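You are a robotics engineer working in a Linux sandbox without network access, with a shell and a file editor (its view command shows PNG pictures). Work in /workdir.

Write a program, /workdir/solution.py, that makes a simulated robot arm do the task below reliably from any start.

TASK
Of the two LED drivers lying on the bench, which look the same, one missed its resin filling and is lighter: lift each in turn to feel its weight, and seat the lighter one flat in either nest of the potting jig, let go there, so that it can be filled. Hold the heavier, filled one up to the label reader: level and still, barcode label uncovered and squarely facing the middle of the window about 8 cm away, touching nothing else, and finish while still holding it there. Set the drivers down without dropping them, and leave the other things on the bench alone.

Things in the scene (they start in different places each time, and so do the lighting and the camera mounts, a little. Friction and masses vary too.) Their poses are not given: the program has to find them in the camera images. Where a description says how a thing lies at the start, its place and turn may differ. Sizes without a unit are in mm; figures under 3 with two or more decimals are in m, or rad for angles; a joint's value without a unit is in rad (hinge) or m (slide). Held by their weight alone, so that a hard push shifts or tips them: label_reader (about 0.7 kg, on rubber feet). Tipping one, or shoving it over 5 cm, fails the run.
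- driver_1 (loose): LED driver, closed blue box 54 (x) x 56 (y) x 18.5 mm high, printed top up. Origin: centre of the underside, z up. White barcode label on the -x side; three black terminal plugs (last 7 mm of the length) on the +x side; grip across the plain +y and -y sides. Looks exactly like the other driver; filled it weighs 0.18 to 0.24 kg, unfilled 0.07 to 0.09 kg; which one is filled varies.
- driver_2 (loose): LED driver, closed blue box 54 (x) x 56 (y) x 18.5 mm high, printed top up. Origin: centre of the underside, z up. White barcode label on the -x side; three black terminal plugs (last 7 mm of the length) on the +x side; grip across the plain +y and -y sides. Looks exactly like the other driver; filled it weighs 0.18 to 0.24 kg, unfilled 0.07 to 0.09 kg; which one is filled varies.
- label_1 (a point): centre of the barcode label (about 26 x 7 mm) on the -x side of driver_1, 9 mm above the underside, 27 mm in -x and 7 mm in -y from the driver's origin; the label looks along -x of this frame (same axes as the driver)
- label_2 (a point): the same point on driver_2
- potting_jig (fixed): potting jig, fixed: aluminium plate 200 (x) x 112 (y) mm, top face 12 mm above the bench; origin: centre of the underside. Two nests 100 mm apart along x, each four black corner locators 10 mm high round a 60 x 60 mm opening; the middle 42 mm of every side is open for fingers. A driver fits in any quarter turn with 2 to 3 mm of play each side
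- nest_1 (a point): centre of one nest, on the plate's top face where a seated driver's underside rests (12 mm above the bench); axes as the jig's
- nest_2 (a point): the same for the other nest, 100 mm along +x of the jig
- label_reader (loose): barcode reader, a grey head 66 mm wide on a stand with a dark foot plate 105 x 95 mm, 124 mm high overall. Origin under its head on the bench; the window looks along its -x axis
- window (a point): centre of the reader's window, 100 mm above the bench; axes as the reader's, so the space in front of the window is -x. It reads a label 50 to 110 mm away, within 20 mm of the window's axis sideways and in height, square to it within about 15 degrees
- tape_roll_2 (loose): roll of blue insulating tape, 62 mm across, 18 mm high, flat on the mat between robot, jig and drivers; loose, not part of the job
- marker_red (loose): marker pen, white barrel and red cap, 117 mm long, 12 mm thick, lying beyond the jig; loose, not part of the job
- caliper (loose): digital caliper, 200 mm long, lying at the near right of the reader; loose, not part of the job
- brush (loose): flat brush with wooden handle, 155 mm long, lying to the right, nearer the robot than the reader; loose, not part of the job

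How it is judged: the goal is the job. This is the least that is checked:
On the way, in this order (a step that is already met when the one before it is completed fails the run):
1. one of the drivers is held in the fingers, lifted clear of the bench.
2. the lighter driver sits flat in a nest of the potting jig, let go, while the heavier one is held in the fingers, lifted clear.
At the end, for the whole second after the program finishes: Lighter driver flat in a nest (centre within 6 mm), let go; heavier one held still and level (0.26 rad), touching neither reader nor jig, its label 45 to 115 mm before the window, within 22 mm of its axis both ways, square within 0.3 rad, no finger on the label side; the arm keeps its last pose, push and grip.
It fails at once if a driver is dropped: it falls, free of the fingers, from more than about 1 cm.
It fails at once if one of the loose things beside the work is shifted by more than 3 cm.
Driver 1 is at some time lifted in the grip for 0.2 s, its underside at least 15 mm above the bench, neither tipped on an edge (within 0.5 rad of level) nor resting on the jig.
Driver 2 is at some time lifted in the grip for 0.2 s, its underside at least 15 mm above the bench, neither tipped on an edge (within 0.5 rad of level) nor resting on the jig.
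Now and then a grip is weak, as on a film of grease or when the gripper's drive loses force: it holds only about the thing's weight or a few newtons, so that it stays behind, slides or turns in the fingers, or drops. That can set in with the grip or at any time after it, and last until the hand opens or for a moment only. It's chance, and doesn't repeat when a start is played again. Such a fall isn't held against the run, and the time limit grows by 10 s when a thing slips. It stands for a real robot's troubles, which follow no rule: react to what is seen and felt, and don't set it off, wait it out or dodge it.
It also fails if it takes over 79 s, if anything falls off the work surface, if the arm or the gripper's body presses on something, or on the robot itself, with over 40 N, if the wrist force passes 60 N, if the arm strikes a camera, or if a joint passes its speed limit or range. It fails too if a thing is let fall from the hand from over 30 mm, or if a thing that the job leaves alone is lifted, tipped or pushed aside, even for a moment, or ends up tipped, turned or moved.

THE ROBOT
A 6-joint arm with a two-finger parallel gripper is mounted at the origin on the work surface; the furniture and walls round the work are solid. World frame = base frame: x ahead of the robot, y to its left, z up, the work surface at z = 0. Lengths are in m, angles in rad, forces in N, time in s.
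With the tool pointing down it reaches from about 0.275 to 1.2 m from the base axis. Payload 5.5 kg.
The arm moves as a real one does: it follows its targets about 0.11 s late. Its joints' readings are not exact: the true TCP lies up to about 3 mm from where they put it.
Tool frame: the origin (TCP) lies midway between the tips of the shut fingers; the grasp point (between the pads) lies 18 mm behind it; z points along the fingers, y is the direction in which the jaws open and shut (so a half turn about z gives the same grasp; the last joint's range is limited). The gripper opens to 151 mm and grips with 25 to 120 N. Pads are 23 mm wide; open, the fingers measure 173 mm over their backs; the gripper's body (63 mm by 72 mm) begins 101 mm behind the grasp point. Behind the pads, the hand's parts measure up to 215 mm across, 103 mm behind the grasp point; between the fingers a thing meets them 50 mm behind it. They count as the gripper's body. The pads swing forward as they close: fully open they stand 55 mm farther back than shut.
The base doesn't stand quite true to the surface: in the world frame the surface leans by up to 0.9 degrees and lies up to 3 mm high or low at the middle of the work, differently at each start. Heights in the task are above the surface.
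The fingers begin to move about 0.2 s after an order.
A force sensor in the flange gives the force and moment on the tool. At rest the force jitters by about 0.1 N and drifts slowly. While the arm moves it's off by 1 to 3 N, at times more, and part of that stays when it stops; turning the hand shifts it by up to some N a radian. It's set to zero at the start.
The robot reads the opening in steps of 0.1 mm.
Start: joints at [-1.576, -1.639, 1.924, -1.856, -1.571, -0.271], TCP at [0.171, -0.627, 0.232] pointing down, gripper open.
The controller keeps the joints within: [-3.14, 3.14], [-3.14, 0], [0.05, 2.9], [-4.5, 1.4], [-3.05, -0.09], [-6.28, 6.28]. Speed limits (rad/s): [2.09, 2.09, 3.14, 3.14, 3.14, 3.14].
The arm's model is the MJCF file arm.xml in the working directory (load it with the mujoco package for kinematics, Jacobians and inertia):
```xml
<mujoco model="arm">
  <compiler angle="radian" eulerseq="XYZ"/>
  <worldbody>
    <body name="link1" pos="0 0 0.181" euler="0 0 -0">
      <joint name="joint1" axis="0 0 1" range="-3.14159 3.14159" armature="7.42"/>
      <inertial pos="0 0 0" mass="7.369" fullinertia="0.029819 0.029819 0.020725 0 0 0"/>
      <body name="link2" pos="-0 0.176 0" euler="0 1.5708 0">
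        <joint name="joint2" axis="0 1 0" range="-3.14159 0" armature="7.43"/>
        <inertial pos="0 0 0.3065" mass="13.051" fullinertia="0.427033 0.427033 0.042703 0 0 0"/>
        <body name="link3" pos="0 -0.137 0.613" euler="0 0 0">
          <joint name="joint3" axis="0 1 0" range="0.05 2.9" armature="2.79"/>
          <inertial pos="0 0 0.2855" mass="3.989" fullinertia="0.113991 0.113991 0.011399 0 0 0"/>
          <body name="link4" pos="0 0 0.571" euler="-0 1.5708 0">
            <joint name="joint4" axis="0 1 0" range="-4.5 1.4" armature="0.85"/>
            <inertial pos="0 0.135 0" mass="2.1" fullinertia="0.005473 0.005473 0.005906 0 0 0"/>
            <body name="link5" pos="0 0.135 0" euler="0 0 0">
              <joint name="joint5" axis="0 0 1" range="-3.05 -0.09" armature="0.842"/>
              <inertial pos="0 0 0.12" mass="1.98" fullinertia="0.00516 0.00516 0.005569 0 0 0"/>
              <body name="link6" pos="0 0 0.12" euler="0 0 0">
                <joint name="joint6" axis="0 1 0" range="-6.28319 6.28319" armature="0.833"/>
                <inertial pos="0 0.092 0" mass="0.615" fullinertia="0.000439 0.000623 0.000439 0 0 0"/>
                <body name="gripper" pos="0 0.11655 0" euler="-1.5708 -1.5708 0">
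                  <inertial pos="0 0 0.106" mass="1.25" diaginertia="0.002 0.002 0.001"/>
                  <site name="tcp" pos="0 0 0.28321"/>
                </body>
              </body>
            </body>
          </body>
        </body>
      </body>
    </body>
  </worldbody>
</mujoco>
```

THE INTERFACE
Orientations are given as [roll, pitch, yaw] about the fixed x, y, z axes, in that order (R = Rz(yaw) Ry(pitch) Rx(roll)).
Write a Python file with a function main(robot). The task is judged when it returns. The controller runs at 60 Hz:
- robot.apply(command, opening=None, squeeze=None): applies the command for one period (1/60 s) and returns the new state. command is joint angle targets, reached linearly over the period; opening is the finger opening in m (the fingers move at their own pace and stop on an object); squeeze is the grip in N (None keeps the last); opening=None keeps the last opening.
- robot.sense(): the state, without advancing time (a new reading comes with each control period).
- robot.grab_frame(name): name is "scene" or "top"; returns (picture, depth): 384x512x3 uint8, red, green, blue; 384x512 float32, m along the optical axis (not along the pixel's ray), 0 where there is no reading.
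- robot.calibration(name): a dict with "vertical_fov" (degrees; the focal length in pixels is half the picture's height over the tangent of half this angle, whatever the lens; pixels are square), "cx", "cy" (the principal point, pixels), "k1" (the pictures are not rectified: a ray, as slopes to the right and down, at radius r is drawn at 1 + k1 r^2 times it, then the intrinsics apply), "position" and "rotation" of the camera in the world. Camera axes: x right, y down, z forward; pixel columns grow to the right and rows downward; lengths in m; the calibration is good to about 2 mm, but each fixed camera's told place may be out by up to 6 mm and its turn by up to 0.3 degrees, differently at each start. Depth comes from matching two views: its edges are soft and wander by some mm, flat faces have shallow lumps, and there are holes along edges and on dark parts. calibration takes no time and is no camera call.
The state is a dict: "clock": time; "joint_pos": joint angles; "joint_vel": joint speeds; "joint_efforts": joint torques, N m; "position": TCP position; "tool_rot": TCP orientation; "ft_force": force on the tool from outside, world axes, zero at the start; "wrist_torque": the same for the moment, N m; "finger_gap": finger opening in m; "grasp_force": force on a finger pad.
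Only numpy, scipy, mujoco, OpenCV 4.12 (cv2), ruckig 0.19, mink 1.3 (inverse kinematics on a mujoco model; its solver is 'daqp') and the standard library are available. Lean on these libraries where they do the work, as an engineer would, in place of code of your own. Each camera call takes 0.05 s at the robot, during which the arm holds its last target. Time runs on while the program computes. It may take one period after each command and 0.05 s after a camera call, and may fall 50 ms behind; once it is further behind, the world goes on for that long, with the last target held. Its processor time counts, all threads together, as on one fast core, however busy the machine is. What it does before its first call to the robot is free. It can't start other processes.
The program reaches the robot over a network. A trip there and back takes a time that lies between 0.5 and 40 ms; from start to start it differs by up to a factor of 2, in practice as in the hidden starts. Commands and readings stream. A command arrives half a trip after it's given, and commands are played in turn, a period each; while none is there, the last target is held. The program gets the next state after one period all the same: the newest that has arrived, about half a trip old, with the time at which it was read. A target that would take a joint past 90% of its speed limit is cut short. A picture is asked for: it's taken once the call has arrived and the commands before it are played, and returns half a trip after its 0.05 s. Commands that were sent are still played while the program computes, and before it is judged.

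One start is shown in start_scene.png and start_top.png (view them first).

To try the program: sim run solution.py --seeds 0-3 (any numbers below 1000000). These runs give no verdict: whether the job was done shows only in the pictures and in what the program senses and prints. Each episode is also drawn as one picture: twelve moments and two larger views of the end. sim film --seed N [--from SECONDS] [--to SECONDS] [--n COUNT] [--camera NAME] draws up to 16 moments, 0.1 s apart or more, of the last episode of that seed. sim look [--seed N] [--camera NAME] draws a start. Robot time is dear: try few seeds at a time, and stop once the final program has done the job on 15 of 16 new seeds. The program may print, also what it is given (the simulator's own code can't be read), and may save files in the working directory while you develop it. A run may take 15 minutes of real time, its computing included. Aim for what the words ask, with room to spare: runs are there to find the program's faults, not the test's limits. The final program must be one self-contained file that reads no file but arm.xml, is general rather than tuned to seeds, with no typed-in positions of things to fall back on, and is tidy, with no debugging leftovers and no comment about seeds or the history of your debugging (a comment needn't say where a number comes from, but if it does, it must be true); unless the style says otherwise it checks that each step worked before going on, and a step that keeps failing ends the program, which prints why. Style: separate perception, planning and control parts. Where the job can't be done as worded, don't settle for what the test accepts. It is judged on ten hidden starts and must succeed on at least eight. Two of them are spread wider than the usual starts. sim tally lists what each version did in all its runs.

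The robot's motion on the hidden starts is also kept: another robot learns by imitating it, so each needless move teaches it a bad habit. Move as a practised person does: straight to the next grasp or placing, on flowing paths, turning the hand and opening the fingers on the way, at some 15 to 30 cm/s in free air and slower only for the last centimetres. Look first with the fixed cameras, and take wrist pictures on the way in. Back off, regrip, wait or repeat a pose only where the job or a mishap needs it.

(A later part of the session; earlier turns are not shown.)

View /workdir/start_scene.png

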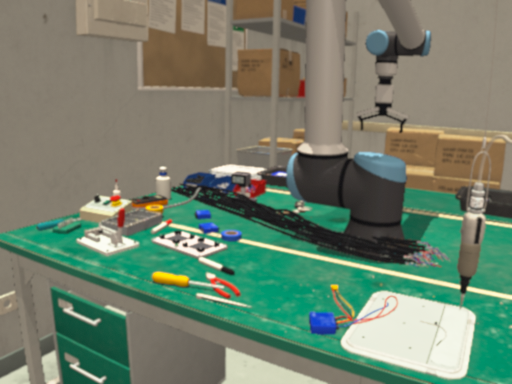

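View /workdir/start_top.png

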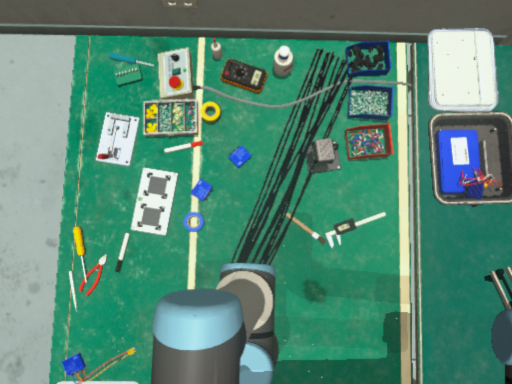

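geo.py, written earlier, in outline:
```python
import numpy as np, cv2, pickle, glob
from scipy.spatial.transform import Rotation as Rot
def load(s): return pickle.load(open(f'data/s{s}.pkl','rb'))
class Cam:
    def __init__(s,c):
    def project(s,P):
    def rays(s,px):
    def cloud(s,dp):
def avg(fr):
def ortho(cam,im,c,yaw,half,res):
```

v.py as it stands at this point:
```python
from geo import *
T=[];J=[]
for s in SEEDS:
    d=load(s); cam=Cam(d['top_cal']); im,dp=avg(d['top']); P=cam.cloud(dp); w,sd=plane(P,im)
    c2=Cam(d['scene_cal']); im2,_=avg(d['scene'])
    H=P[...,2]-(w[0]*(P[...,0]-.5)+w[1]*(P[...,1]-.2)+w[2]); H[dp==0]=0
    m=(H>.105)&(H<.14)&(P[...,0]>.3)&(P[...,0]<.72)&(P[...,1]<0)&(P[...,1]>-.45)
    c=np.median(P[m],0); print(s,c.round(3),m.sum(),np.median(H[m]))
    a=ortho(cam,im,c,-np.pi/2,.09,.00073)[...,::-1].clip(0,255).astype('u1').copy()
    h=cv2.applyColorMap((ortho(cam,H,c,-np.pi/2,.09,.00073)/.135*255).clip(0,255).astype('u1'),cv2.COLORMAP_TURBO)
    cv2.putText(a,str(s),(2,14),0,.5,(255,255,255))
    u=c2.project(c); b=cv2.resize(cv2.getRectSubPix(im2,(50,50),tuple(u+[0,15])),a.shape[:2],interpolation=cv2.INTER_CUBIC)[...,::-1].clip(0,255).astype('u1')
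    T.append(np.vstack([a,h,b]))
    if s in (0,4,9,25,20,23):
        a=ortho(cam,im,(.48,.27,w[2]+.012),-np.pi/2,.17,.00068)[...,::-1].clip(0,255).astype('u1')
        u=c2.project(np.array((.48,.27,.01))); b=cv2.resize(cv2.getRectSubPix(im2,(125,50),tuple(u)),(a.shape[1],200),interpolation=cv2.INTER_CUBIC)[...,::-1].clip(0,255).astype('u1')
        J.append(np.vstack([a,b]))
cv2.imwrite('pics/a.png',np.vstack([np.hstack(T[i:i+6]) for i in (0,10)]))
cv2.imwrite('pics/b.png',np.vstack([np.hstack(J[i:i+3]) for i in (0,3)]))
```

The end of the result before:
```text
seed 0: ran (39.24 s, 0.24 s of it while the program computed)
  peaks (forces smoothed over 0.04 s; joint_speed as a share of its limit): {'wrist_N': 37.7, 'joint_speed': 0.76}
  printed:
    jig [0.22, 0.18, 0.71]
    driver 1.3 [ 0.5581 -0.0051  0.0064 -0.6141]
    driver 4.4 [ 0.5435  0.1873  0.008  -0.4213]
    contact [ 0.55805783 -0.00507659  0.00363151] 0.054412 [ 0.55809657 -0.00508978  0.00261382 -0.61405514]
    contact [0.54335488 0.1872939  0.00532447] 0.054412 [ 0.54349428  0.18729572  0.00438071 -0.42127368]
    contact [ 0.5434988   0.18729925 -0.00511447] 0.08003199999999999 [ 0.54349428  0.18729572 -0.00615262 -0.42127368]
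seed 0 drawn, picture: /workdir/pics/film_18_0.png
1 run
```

```bash
cd /workdir; cat > plot.py <<'E'
import numpy as np,cv2
def plot(t,rows,marks,fn,W=1600,H=190):
    out=[]
    for name,ys,lo,hi in rows:
        im=np.full((H,W,3),255,'u1'); ys=np.array(ys).reshape(len(t),-1); X=lambda x:((x-t[0])/(t[-1]-t[0])*(W-1))
        for v in np.linspace(lo,hi,9)[1:-1]:
            y=int((hi-v)/(hi-lo)*H); cv2.line(im,(0,y),(W,y),(225,225,225)); cv2.putText(im,'%.3g'%v,(0,y),0,.35,(0,0,0))
        for k,tt in marks: cv2.line(im,(int(X(tt)),0),(int(X(tt)),H),(190,190,190)); cv2.putText(im,k,(int(X(tt)),22),0,.35,(0,0,0))
        for s in range(int(t[0])+1,int(t[-1])+1): cv2.putText(im,str(s),(int(X(s)),H-3),0,.3,(0,0,0))
        for y,c in zip(ys.T,[(0,0,220),(0,160,0),(220,0,0)]):
            cv2.polylines(im,[np.c_[X(t),((hi-y)/(hi-lo)*H).clip(-5,H+5)].astype('i4')],False,c)
        cv2.putText(im,name,(50,11),0,.45,(0,0,0)); im[-1]=0; out.append(im)
    cv2.imwrite(fn,np.vstack(out))
E
cat > v.py <<'E'
from geo import *; from plot import plot
np.set_printoptions(linewidth=200,suppress=True)
log,pics,marks=pickle.load(open('exp1.pkl','rb'))
G=lambda k:np.array([l[1][k] for l in log]); t=G('clock'); P=np.array([l[0] for l in log])
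plot(t,[('Fz',G('ft_force')[:,2],-5,3),('Fxy',G('ft_force')[:,:2],-4,4),('T',G('wrist_torque'),-.4,.4),('gap',G('finger_gap')*1e3,50,90),('grip',G('grasp_force'),0,80),('z',np.c_[P[:,2],G('position')[:,2]],-.01,.07)],[(k,t[i]) for k,i in marks],'pics/a.png')
rows=[]
for n in('top','scene'):
  r=[]
  for k in list(pics)[1:]:
    c=Cam(pics[k][n+'_cal']); u=c.project(pics[k]['state']['position'])
    r.append(cv2.resize(cv2.getRectSubPix(pics[k][n][0][0],(80,70),tuple(u-[0,15*(n=='scene')])),(400,350),interpolation=cv2.INTER_CUBIC)[...,::-1])
  rows+=[np.hstack(r[:4]),np.hstack(r[4:])]
cv2.imwrite('pics/b.png',np.vstack(rows))
A=np.c_[t,P[:,2]*1e3,G('position')[:,2]*1e3,G('finger_gap')*1e3,G('grasp_force'),G('ft_force'),G('wrist_torque')].round(2)
i=[i for k,i in marks if k=='close'][0]; print(A[i+10:i+50])
i=[i for k,i in marks if k=='open'][0]; print(A[i-32:i+36:2])
E
python v.py
```

View /workdir/pics/a.png

View /workdir/pics/b.png

```text
[[  5.48   3.28   3.28  87.96   0.    -6.29  -0.63  -0.19  -0.03   0.19   0.04]
 [  5.5    3.28   3.28  87.96   0.    -6.5   -0.75  -0.43  -0.03   0.2    0.04]
 [  5.52   3.28   3.28  87.96   0.    -6.51  -0.83  -0.1   -0.04   0.2    0.03]
 [  5.53   3.28   3.28  87.47   0.    -6.28  -0.83  -0.54  -0.04   0.19   0.04]
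 [  5.55   3.28   3.28  85.4    0.    -6.23  -0.84  -0.12  -0.03   0.19   0.03]
 [  5.57   3.28   3.29  82.96   0.    -6.37  -0.84  -0.42  -0.03   0.2    0.03]
 [  5.58   3.28   3.29  80.4    0.    -6.23  -0.76  -0.51  -0.03   0.18   0.04]
 [  5.6    3.28   3.28  77.71   0.    -6.45  -0.99  -0.63  -0.04   0.18   0.04]
 [  5.62   3.28   3.28  75.03   0.    -6.4   -0.64  -0.2   -0.03   0.19   0.04]
 [  5.63   3.28   3.28  72.35   0.    -6.39  -0.73  -0.37  -0.02   0.19   0.04]
 [  5.65   3.28   3.28  69.66   0.    -6.5   -0.59  -0.27  -0.03   0.2    0.03]
 [  5.67   3.28   3.28  66.98   0.    -6.35  -0.71  -0.17  -0.02   0.19   0.04]
 [  5.68   3.28   3.28  64.42   0.    -6.21  -0.73  -0.24  -0.02   0.19   0.04]
 [  5.7    3.28   3.28  61.73   0.    -6.55  -0.53  -0.44  -0.03   0.19   0.03]
 [  5.72   3.28   3.28  59.05   0.04  -5.98  -0.28  -0.24   0.04   0.15   0.03]
 [  5.73   3.28   3.29  56.36   0.01  -6.49  -1.86   0.16  -0.26   0.29   0.04]
 [  5.75   3.28   3.37  54.66  36.75 -17.34   2.85  26.04   1.09   4.05   0.07]
 [  5.77   3.28   3.68  54.41  42.52  -4.72  -0.37   1.11  -0.01  -0.05   0.02]
 [  5.78   3.28   3.68  54.41  42.68  -6.48  -0.02   1.97   0.12   0.38   0.02]
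 [  5.8    3.28   3.66  54.41  43.07  -6.08   0.06   5.     0.01   0.12   0.03]
 [  5.82   3.28   3.66  54.41  43.01  -6.16   0.34   5.12   0.08   0.27   0.03]
 [  5.83   3.28   3.66  54.41  43.02  -6.45   0.24   4.86   0.09   0.31   0.04]
 [  5.85   3.28   3.66  54.41  43.02  -6.37   0.14   4.85   0.08   0.28   0.04]
 [  5.87   3.28   3.66  54.41  43.02  -6.4    0.27   5.12   0.08   0.29   0.03]
 [  5.88   3.28   3.66  54.41  43.02  -6.37   0.16   5.02   0.08   0.29   0.03]
 [  5.9    3.28   3.66  54.41  43.02  -6.41   0.25   5.01   0.09   0.28   0.03]
 [  5.92   3.28   3.66  54.41  43.02  -6.18   0.29   4.89   0.08   0.29   0.03]
 [  5.93   3.28   3.66  54.41  43.02  -6.34   0.47   4.8    0.08   0.29   0.04]
 [  5.95   3.28   3.66  54.41  43.02  -6.28   0.15   4.89   0.08   0.28   0.03]
 [  5.97   3.28   3.66  54.41  43.02  -6.44   0.02   5.08   0.08   0.29   0.03]
 [  5.98   3.28   3.66  54.41  43.02  -6.59   0.17   4.96   0.08   0.29   0.04]
 [  6.     3.28   3.66  54.41  43.02  -6.11   0.19   5.07   0.08   0.29   0.03]
 [  6.02   3.28   3.66  54.41  43.02  -6.46   0.39   4.94   0.09   0.29   0.04]
 [  6.03   3.28   3.66  54.41  43.02  -6.28   0.21   4.92   0.08   0.29   0.04]
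 [  6.05   3.28   3.66  54.41  43.02  -6.43   0.06   5.03   0.08   0.29   0.04]
 [  6.07   3.28   3.66  54.41  43.02  -6.33   0.2    5.13   0.08   0.29   0.04]
 [  6.08   3.28   3.66  54.41  43.02  -6.32   0.28   4.83   0.08   0.29   0.04]
 [  6.1    3.28   3.66  54.41  43.02  -6.35   0.41   5.1    0.08   0.28   0.04]
 [  6.12   3.28   3.66  54.41  43.02  -6.37   0.19   4.85   0.09   0.29   0.03]
 [  6.13   3.28   3.66  54.41  43.02  -6.45   0.17   4.98   0.09   0.29   0.03]]
[[ 17.14   3.55   4.53  54.41  42.47  -5.69  -0.46  -0.2   -0.04   0.17   0.03]
 [ 17.18   3.28   4.26  54.41  42.47  -5.88  -0.71  -0.46  -0.04   0.18   0.03]
 [ 17.21   3.01   3.99  54.41  42.47  -5.74  -0.66  -0.86  -0.02   0.18   0.03]
 [ 17.24   2.75   3.72  54.41  42.63  -6.14  -0.9    0.65  -0.     0.25   0.02]
 [ 17.27   2.61   3.62  54.41  43.64  -9.21   0.12  12.63   0.39   1.62   0.03]
 [ 17.31   2.61   3.58  54.41  43.99 -10.83   0.44  16.17   0.46   2.02   0.04]
 [ 17.34   2.61   3.55  54.41  44.3  -11.12   0.48  19.53   0.54   2.37   0.04]
 [ 17.38   2.61   3.54  54.41  44.36 -11.25   0.34  20.29   0.55   2.44   0.04]
 [ 17.41   2.61   3.54  54.41  44.37 -11.06   0.32  20.14   0.52   2.44   0.04]
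 [ 17.44   2.61   3.54  54.41  44.36 -11.45   0.14  20.19   0.52   2.45   0.04]
 [ 17.48   2.61   3.54  54.41  44.34 -11.44   0.42  19.97   0.5    2.44   0.04]
 [ 17.51   2.61   3.54  54.41  44.34 -11.39  -0.23  19.97   0.5    2.43   0.04]
 [ 17.54   2.61   3.54  54.41  44.33 -11.37  -0.02  20.27   0.5    2.44   0.03]
 [ 17.58   2.61   3.55  54.41  44.33 -11.68  -0.06  19.95   0.5    2.44   0.04]
 [ 17.61   2.61   3.54  54.41  44.33 -11.67   0.29  19.94   0.5    2.44   0.03]
 [ 17.64   2.61   3.55  54.41  44.33 -11.36  -0.09  19.86   0.5    2.44   0.04]
 [ 17.68   2.61   3.54  54.41  44.33 -11.44  -0.12  19.68   0.5    2.43   0.04]
 [ 17.71   2.61   3.55  54.41  44.33 -11.6   -0.21  19.67   0.5    2.43   0.04]
 [ 17.74   2.61   3.55  54.41  44.33 -11.62  -0.04  19.86   0.48   2.43   0.04]
 [ 17.77   2.61   3.55  54.41  44.33 -11.25   0.08  19.83   0.49   2.43   0.04]
 [ 17.81   2.61   3.54  54.41  44.33 -11.49   0.14  19.59   0.49   2.43   0.04]
 [ 17.84   2.61   3.55  54.41  44.33 -11.51   0.15  19.72   0.5    2.43   0.04]
 [ 17.88   2.61   3.55  54.41  44.33 -11.47  -0.03  19.61   0.49   2.43   0.04]
 [ 17.91   2.61   3.4   57.1    0.    -5.89  -1.68  -0.83  -0.13   0.17   0.02]
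 [ 17.94   2.61   3.01  62.1    0.    -5.98  -1.24   0.05  -0.04   0.23   0.02]
 [ 17.98   2.61   2.8   67.47   0.    -6.05  -1.16   0.5   -0.04   0.19   0.03]
 [ 18.01   2.61   2.7   72.71   0.    -5.69  -1.33   0.62  -0.04   0.18   0.03]
 [ 18.04   2.61   2.66  78.08   0.    -5.42  -1.25   0.65  -0.04   0.18   0.02]
 [ 18.08   2.61   2.64  79.79   0.    -5.24  -1.22   0.6   -0.05   0.16   0.01]
 [ 18.11   2.61   2.63  80.03   0.    -5.32  -1.2    0.38  -0.04   0.15   0.03]
 [ 18.14   2.61   2.62  80.03   0.    -5.36  -1.37   0.69  -0.06   0.17   0.02]
 [ 18.18   2.61   2.62  80.03   0.    -5.1   -1.17   0.24  -0.06   0.15   0.02]
 [ 18.21   2.61   2.61  80.03   0.    -5.66  -1.13   0.32  -0.04   0.16   0.03]
 [ 18.24   2.61   2.62  80.03   0.    -5.35  -1.35   0.16  -0.04   0.17   0.02]]
```

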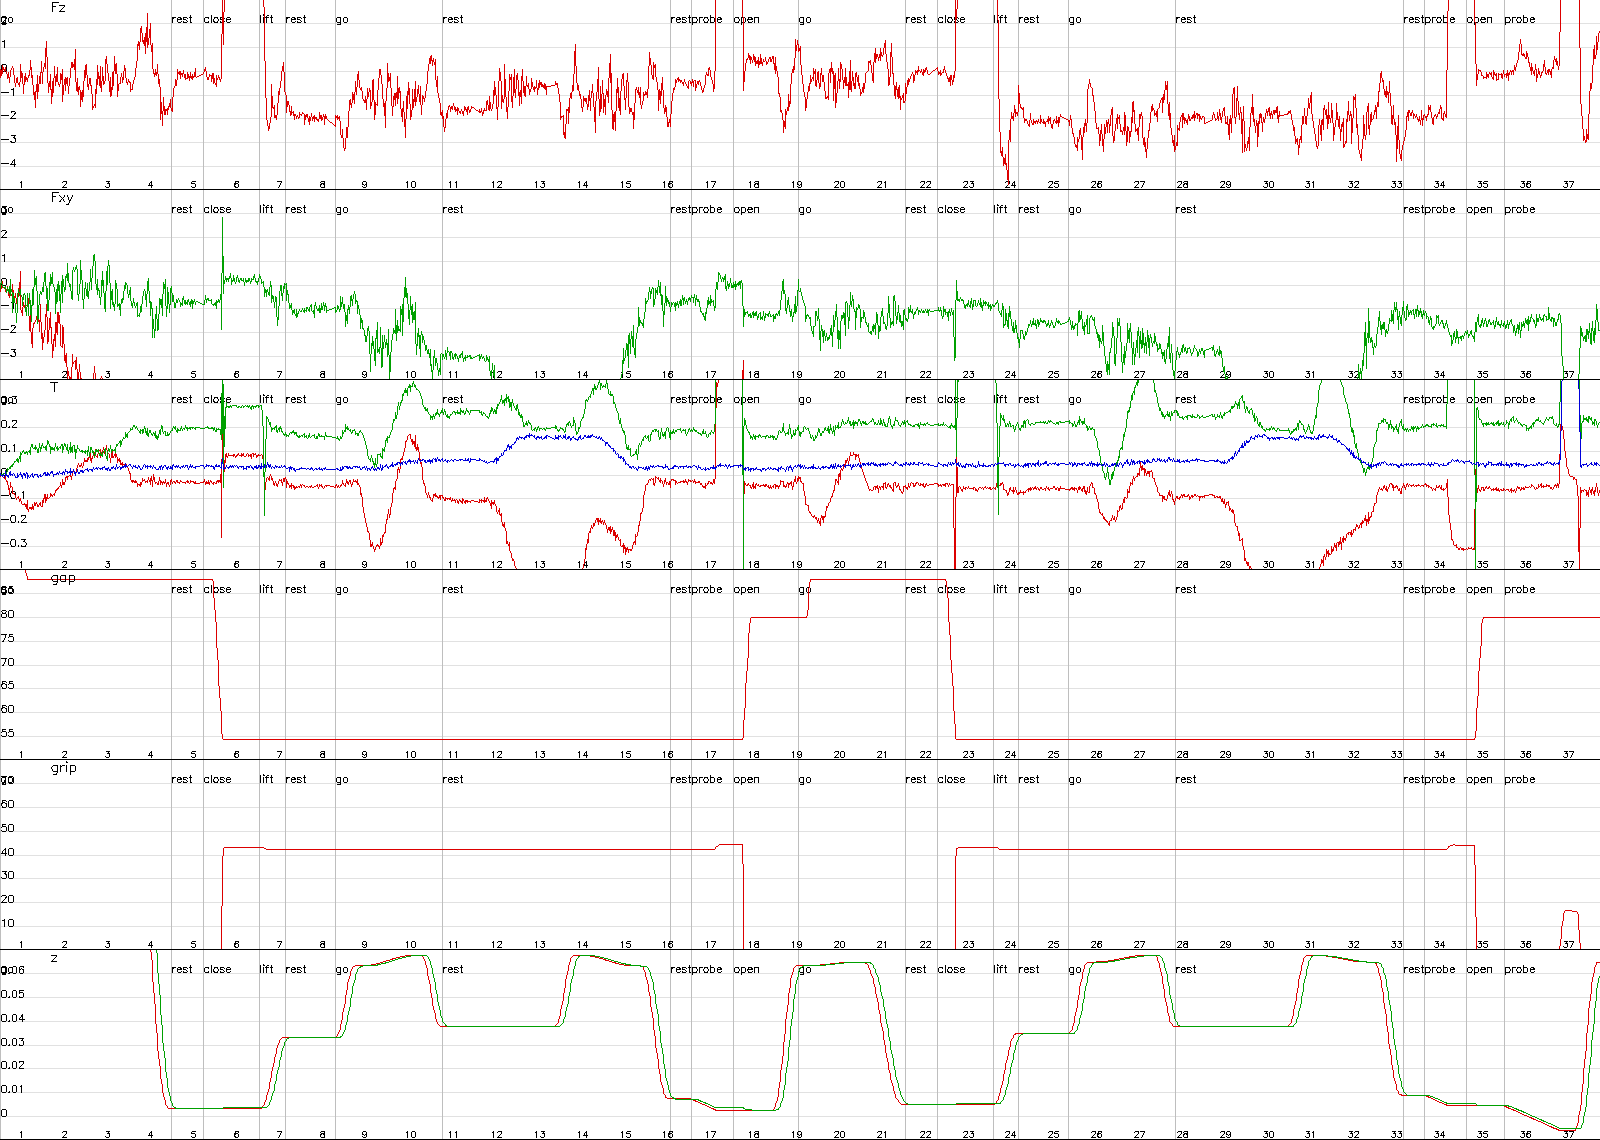

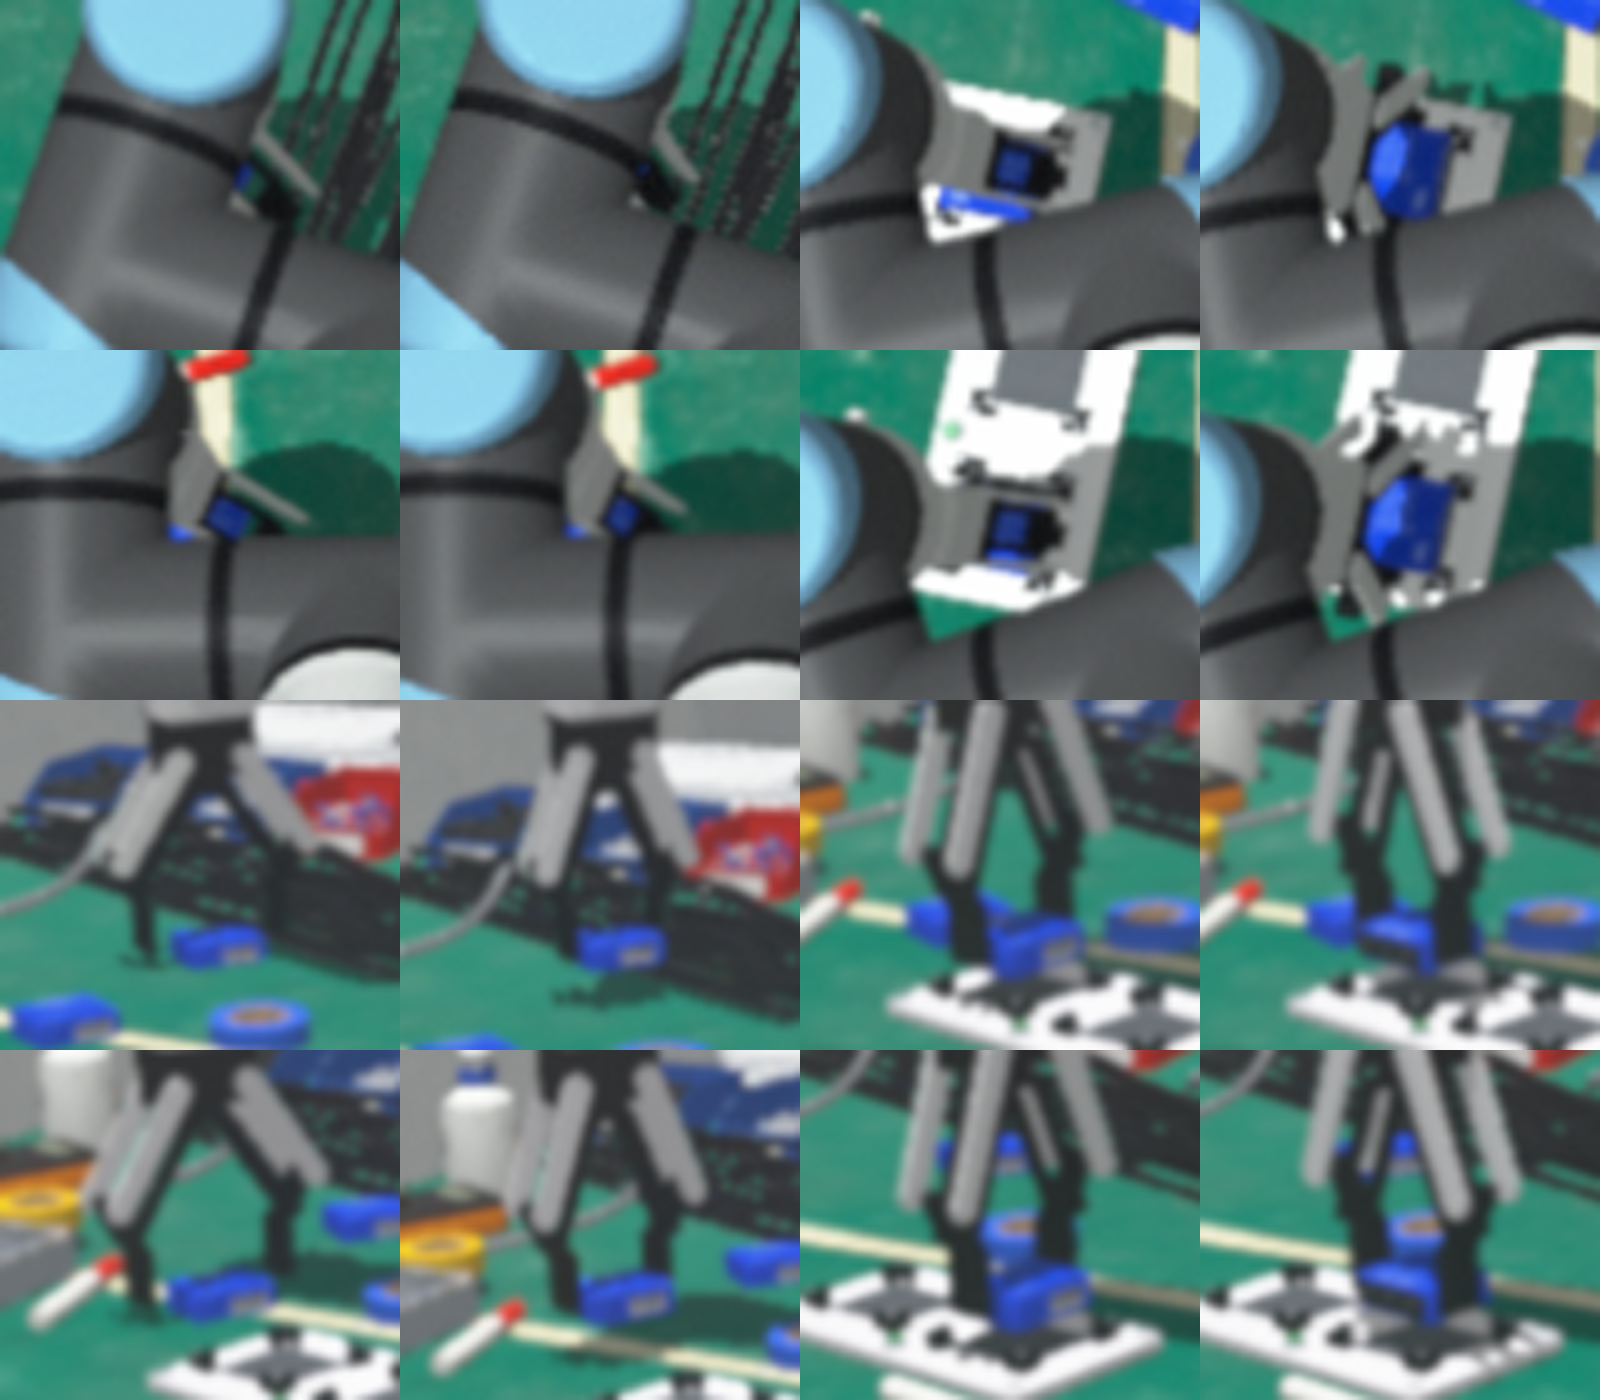

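```bash
cd /workdir; python - <<'E'
s=open('exp_tail.py').read()
s=s[:s.index("    try:")]+'''    try:
        d=ds[0]; g=d+up(.06); g[3]=S['p'][3]+wrap(d[3]-S['p'][3],np.pi)
        mv(g+up(.1),2.6,.08); mv(g,.8); wait(.6)
        for h,T in[(.0015,.15),(.0015,.5),(.004,.3),(.025,.5)]:
            for k in range(10):
                mark(f'{h}/{T}'); mv(S['p']+up(h*(1-2*(k%2))),T); wait(.7)
        mark('end')
    finally:
        pickle.dump((log,pics,marks),open('exp2.pkl','wb'))
'''
open('exp_tail2.py','w').write(s)
E
cat src/0head.py src/1perc.py exp_tail2.py > exp.py; sim run exp.py --seeds 1
cat > v.py <<'E'
from geo import *; from plot import plot
np.set_printoptions(linewidth=200,suppress=True)
log,pics,marks=pickle.load(open('exp1.pkl','rb'))
G=lambda k:np.array([l[1][k] for l in log])
for (k,i),(k2,j) in zip(marks,marks[1:]):
    if k=='rest': print(k2,G('ft_force')[i+12:i+35,2].mean().round(2),G('joint_efforts')[i+12:i+35].mean(0).round(2),G('joint_efforts')[i+12:i+35].std(0).round(2))
for k,i in marks:
    if k=='open': print(G('ft_force')[i-5:i+8].mean(0)-G('ft_force')[i+25:i+45].mean(0),G('wrist_torque')[i-5:i+8].mean(0)-G('wrist_torque')[i+25:i+45].mean(0))
log,pics,marks=pickle.load(open('exp2.pkl','rb')); t=G('clock'); F=G('ft_force'); E=G('joint_efforts')
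r={}
for (k,i),(k2,j) in zip(marks,marks[1:]): r.setdefault(k,[]).append(np.r_[F[j-24:j].mean(0)-F[i-24:i].mean(0),(E[j-24:j].mean(0)-E[i-24:i].mean(0))[1:4]])
for k in r: a=np.array(r[k]); print(k,np.sqrt((a**2).mean(0)).round(2),a[:,2].round(2))
plot(t,[('Fz',F[:,2],-2,2),('Fx',F[:,0]-F[400,0],-2,2),('Fy',F[:,1]-F[400,1],-2,2),('E',E[:,1:4]-E[400,1:4],-20,20),('z',G('position')[:,2],.055,.09)],[('',t[i-1]) for k,i in marks],'pics/a.png')
E
python v.py
```

View /workdir/pics/a.png

```text
seed 1: ran (48.39 s, 0.21 s of it while the program computed)
  peaks (forces smoothed over 0.04 s; joint_speed as a share of its limit): {'wrist_N': 1.55, 'joint_speed': 0.59}
  printed:
    jig [0.19, 0.58]
    driver 1.3 [ 6.4190e-01  4.3000e-03 -2.3000e-03 -2.3682e+00]
    driver 1.5 [ 0.5878  0.1104 -0.0013 -0.6028]
seed 1 drawn, picture: /workdir/pics/film_19_1.png
1 run
close -0.19 [ -0.4  -35.79 -36.95  -4.52  -0.01  -0.  ] [0.04 0.08 0.04 0.04 0.03 0.03]
go -1.91 [ -0.36 -33.91 -39.54  -4.63  -0.02  -0.  ] [0.04 0.05 0.03 0.04 0.03 0.03]
rest -1.64 [ -0.16 -24.71 -40.09  -4.61  -0.01   0.02] [0.04 0.11 0.06 0.03 0.04 0.03]
probe -0.48 [ -0.41 -35.83 -37.69  -4.62  -0.01   0.  ] [0.04 0.24 0.09 0.04 0.05 0.05]
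close -0.05 [ -0.35 -38.66 -37.    -4.51  -0.01  -0.01] [0.04 0.05 0.05 0.05 0.04 0.05]
go -2.13 [ -0.32 -37.52 -40.14  -4.76  -0.01   0.  ] [0.05 0.05 0.03 0.04 0.03 0.05]
rest -1.97 [ -0.02 -12.95 -41.86  -4.72  -0.02   0.  ] [0.04 0.1  0.04 0.04 0.04 0.05]
probe -1.92 [ -0.37 -39.38 -38.3   -4.74  -0.02  -0.  ] [0.04 0.25 0.08 0.05 0.04 0.04]
[-6.09637671  1.30312944 19.32203425] [0.54060666 2.27293207 0.01288977]
[-5.25270901 -0.48851266 19.03116544] [-0.25152178  2.20288046  0.011165  ]
0.0015/0.15 [0.53 0.23 0.55 0.08 0.08 0.01] [ 0.5   0.18 -0.4   0.51 -0.14 -0.22 -0.61  0.46 -0.52  1.19]
0.0015/0.5 [0.37 0.47 0.26 0.08 0.08 0.02] [-0.33 -0.05 -0.37  0.37  0.06 -0.24  0.36 -0.22  0.15 -0.07]
0.004/0.3 [0.42 0.68 0.66 0.23 0.21 0.01] [-0.7   0.3  -0.52  0.68 -0.15  0.19 -0.16  0.74 -1.14  1.03]
0.025/0.5 [0.44 0.39 0.75 1.41 1.28 0.01] [-0.66  0.58 -0.96  0.68 -0.19  0.6  -1.2   1.02 -0.57  0.45]
```

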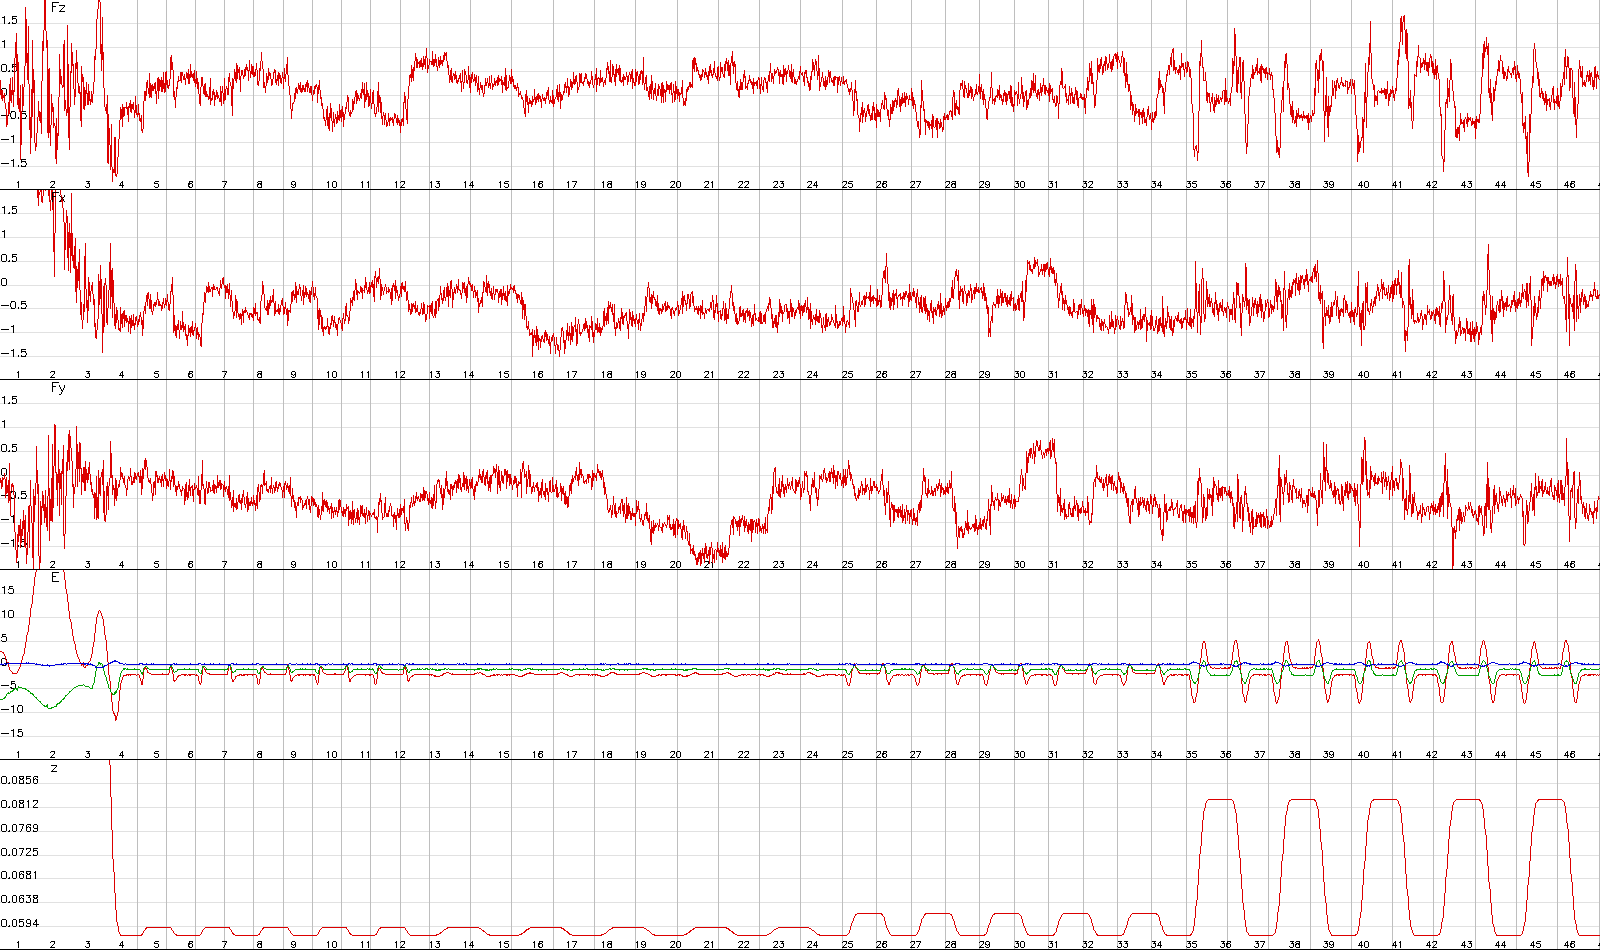

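```bash
cd /workdir; cat > v.py <<'E'
from geo import *; from plot import plot
import mujoco
np.set_printoptions(linewidth=200,suppress=True)
M=mujoco.MjModel.from_xml_path('arm.xml'); D=mujoco.MjData(M)
def res(log):
    R=[];JZ=[]
    for _,s in log:
        D.qpos[:]=s['joint_pos']; mujoco.mj_forward(M,D); J=np.zeros((3,6)); mujoco.mj_jacSite(M,D,J,None,0)
        R.append(s['joint_efforts']-D.qfrc_bias); JZ.append(J[2])
    return np.array(R),np.array(JZ)
G=lambda k:np.array([l[1][k] for l in log])
log,pics,marks=pickle.load(open('exp2.pkl','rb')); R,JZ=res(log)
r={}
for (k,i),(k2,j) in zip(marks,marks[1:]): r.setdefault(k,[]).append(((R[j-18:j].mean(0)-R[i-18:i].mean(0))[1:4]/JZ[i,1:4]))
for k in r: print(k); print(np.array(r[k]).T.round(2))
log,pics,marks=pickle.load(open('exp1.pkl','rb')); R,JZ=res(log); t=G('clock')
for (k,i),(k2,j) in zip(marks,marks[1:]):
    if k=='rest': print(k2,R[i+15:i+30].mean(0).round(2),JZ[i+20,1:4].round(2),(R[i+15:i+30].mean(0)[1:4]/JZ[i+20,1:4]).round(2))
plot(t,[('J%d'%(j+1),R[:,j]/JZ[:,j]-R[300,j]/JZ[300,j],-4,4) for j in(1,2,3)],[(k,t[i]) for k,i in marks],'pics/a.png')
E
python v.py
```

View /workdir/pics/a.png

```text
0.0015/0.15
[[ 0.05 -0.02  0.01  0.    0.   -0.03 -0.    0.02  0.01 -0.03]
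 [-0.01  0.03 -0.02 -0.02  0.01 -0.02 -0.01  0.03 -0.   -0.02]
 [ 0.02 -0.08  0.05 -0.05  0.04 -0.23  0.21  0.01 -0.05  0.13]]
0.0015/0.5
[[ 0.02  0.02  0.01 -0.03  0.03 -0.03  0.04 -0.02 -0.01  0.04]
 [-0.    0.04 -0.01 -0.02  0.03 -0.01 -0.01 -0.   -0.01  0.01]
 [-0.23  0.09  0.01  0.24 -0.4   0.12  0.04 -0.05  0.16 -0.22]]
0.004/0.3
[[-0.02 -0.01  0.   -0.03 -0.01  0.02 -0.   -0.02  0.01  0.04]
 [-0.01 -0.03  0.01  0.04 -0.05  0.01 -0.01  0.05 -0.04 -0.01]
 [ 0.03  0.06  0.03 -0.1  -0.03  0.06  0.08 -0.16  0.18 -0.06]]
0.025/0.5
[[-0.06  0.03 -0.02  0.02 -0.02  0.02 -0.04  0.05 -0.03  0.05]
 [-0.01  0.02 -0.    0.02 -0.07  0.05  0.01 -0.01 -0.07  0.03]
 [-0.08 -0.08  0.22  0.03  0.06 -0.22  0.05  0.06  0.09 -0.13]]
close [-0.4   0.22 -0.01  0.   -0.01 -0.01] [-0.53 -0.54 -0.12] [-0.42  0.01 -0.03]
go [-0.35 -0.19 -0.51 -0.1  -0.01  0.  ] [-0.53 -0.56 -0.12] [0.37 0.91 0.84]
rest [-0.17 -0.47 -0.34 -0.08 -0.01  0.02] [-0.48 -0.57 -0.12] [0.99 0.59 0.7 ]
probe [-0.41 -0.19 -0.48 -0.09 -0.01  0.01] [-0.53 -0.54 -0.12] [0.36 0.89 0.73]
close [-0.36  0.06  0.06  0.01 -0.   -0.02] [-0.55 -0.54 -0.12] [-0.11 -0.12 -0.1 ]
go [-0.32 -1.02 -1.05 -0.23 -0.   -0.01] [-0.55 -0.56 -0.12] [1.87 1.86 1.89]
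rest [-0.01 -0.94 -1.03 -0.2  -0.01 -0.  ] [-0.41 -0.59 -0.12] [2.3  1.76 1.64]
probe [-0.37 -1.04 -0.98 -0.2  -0.02 -0.  ] [-0.55 -0.54 -0.12] [1.9  1.81 1.7 ]
```

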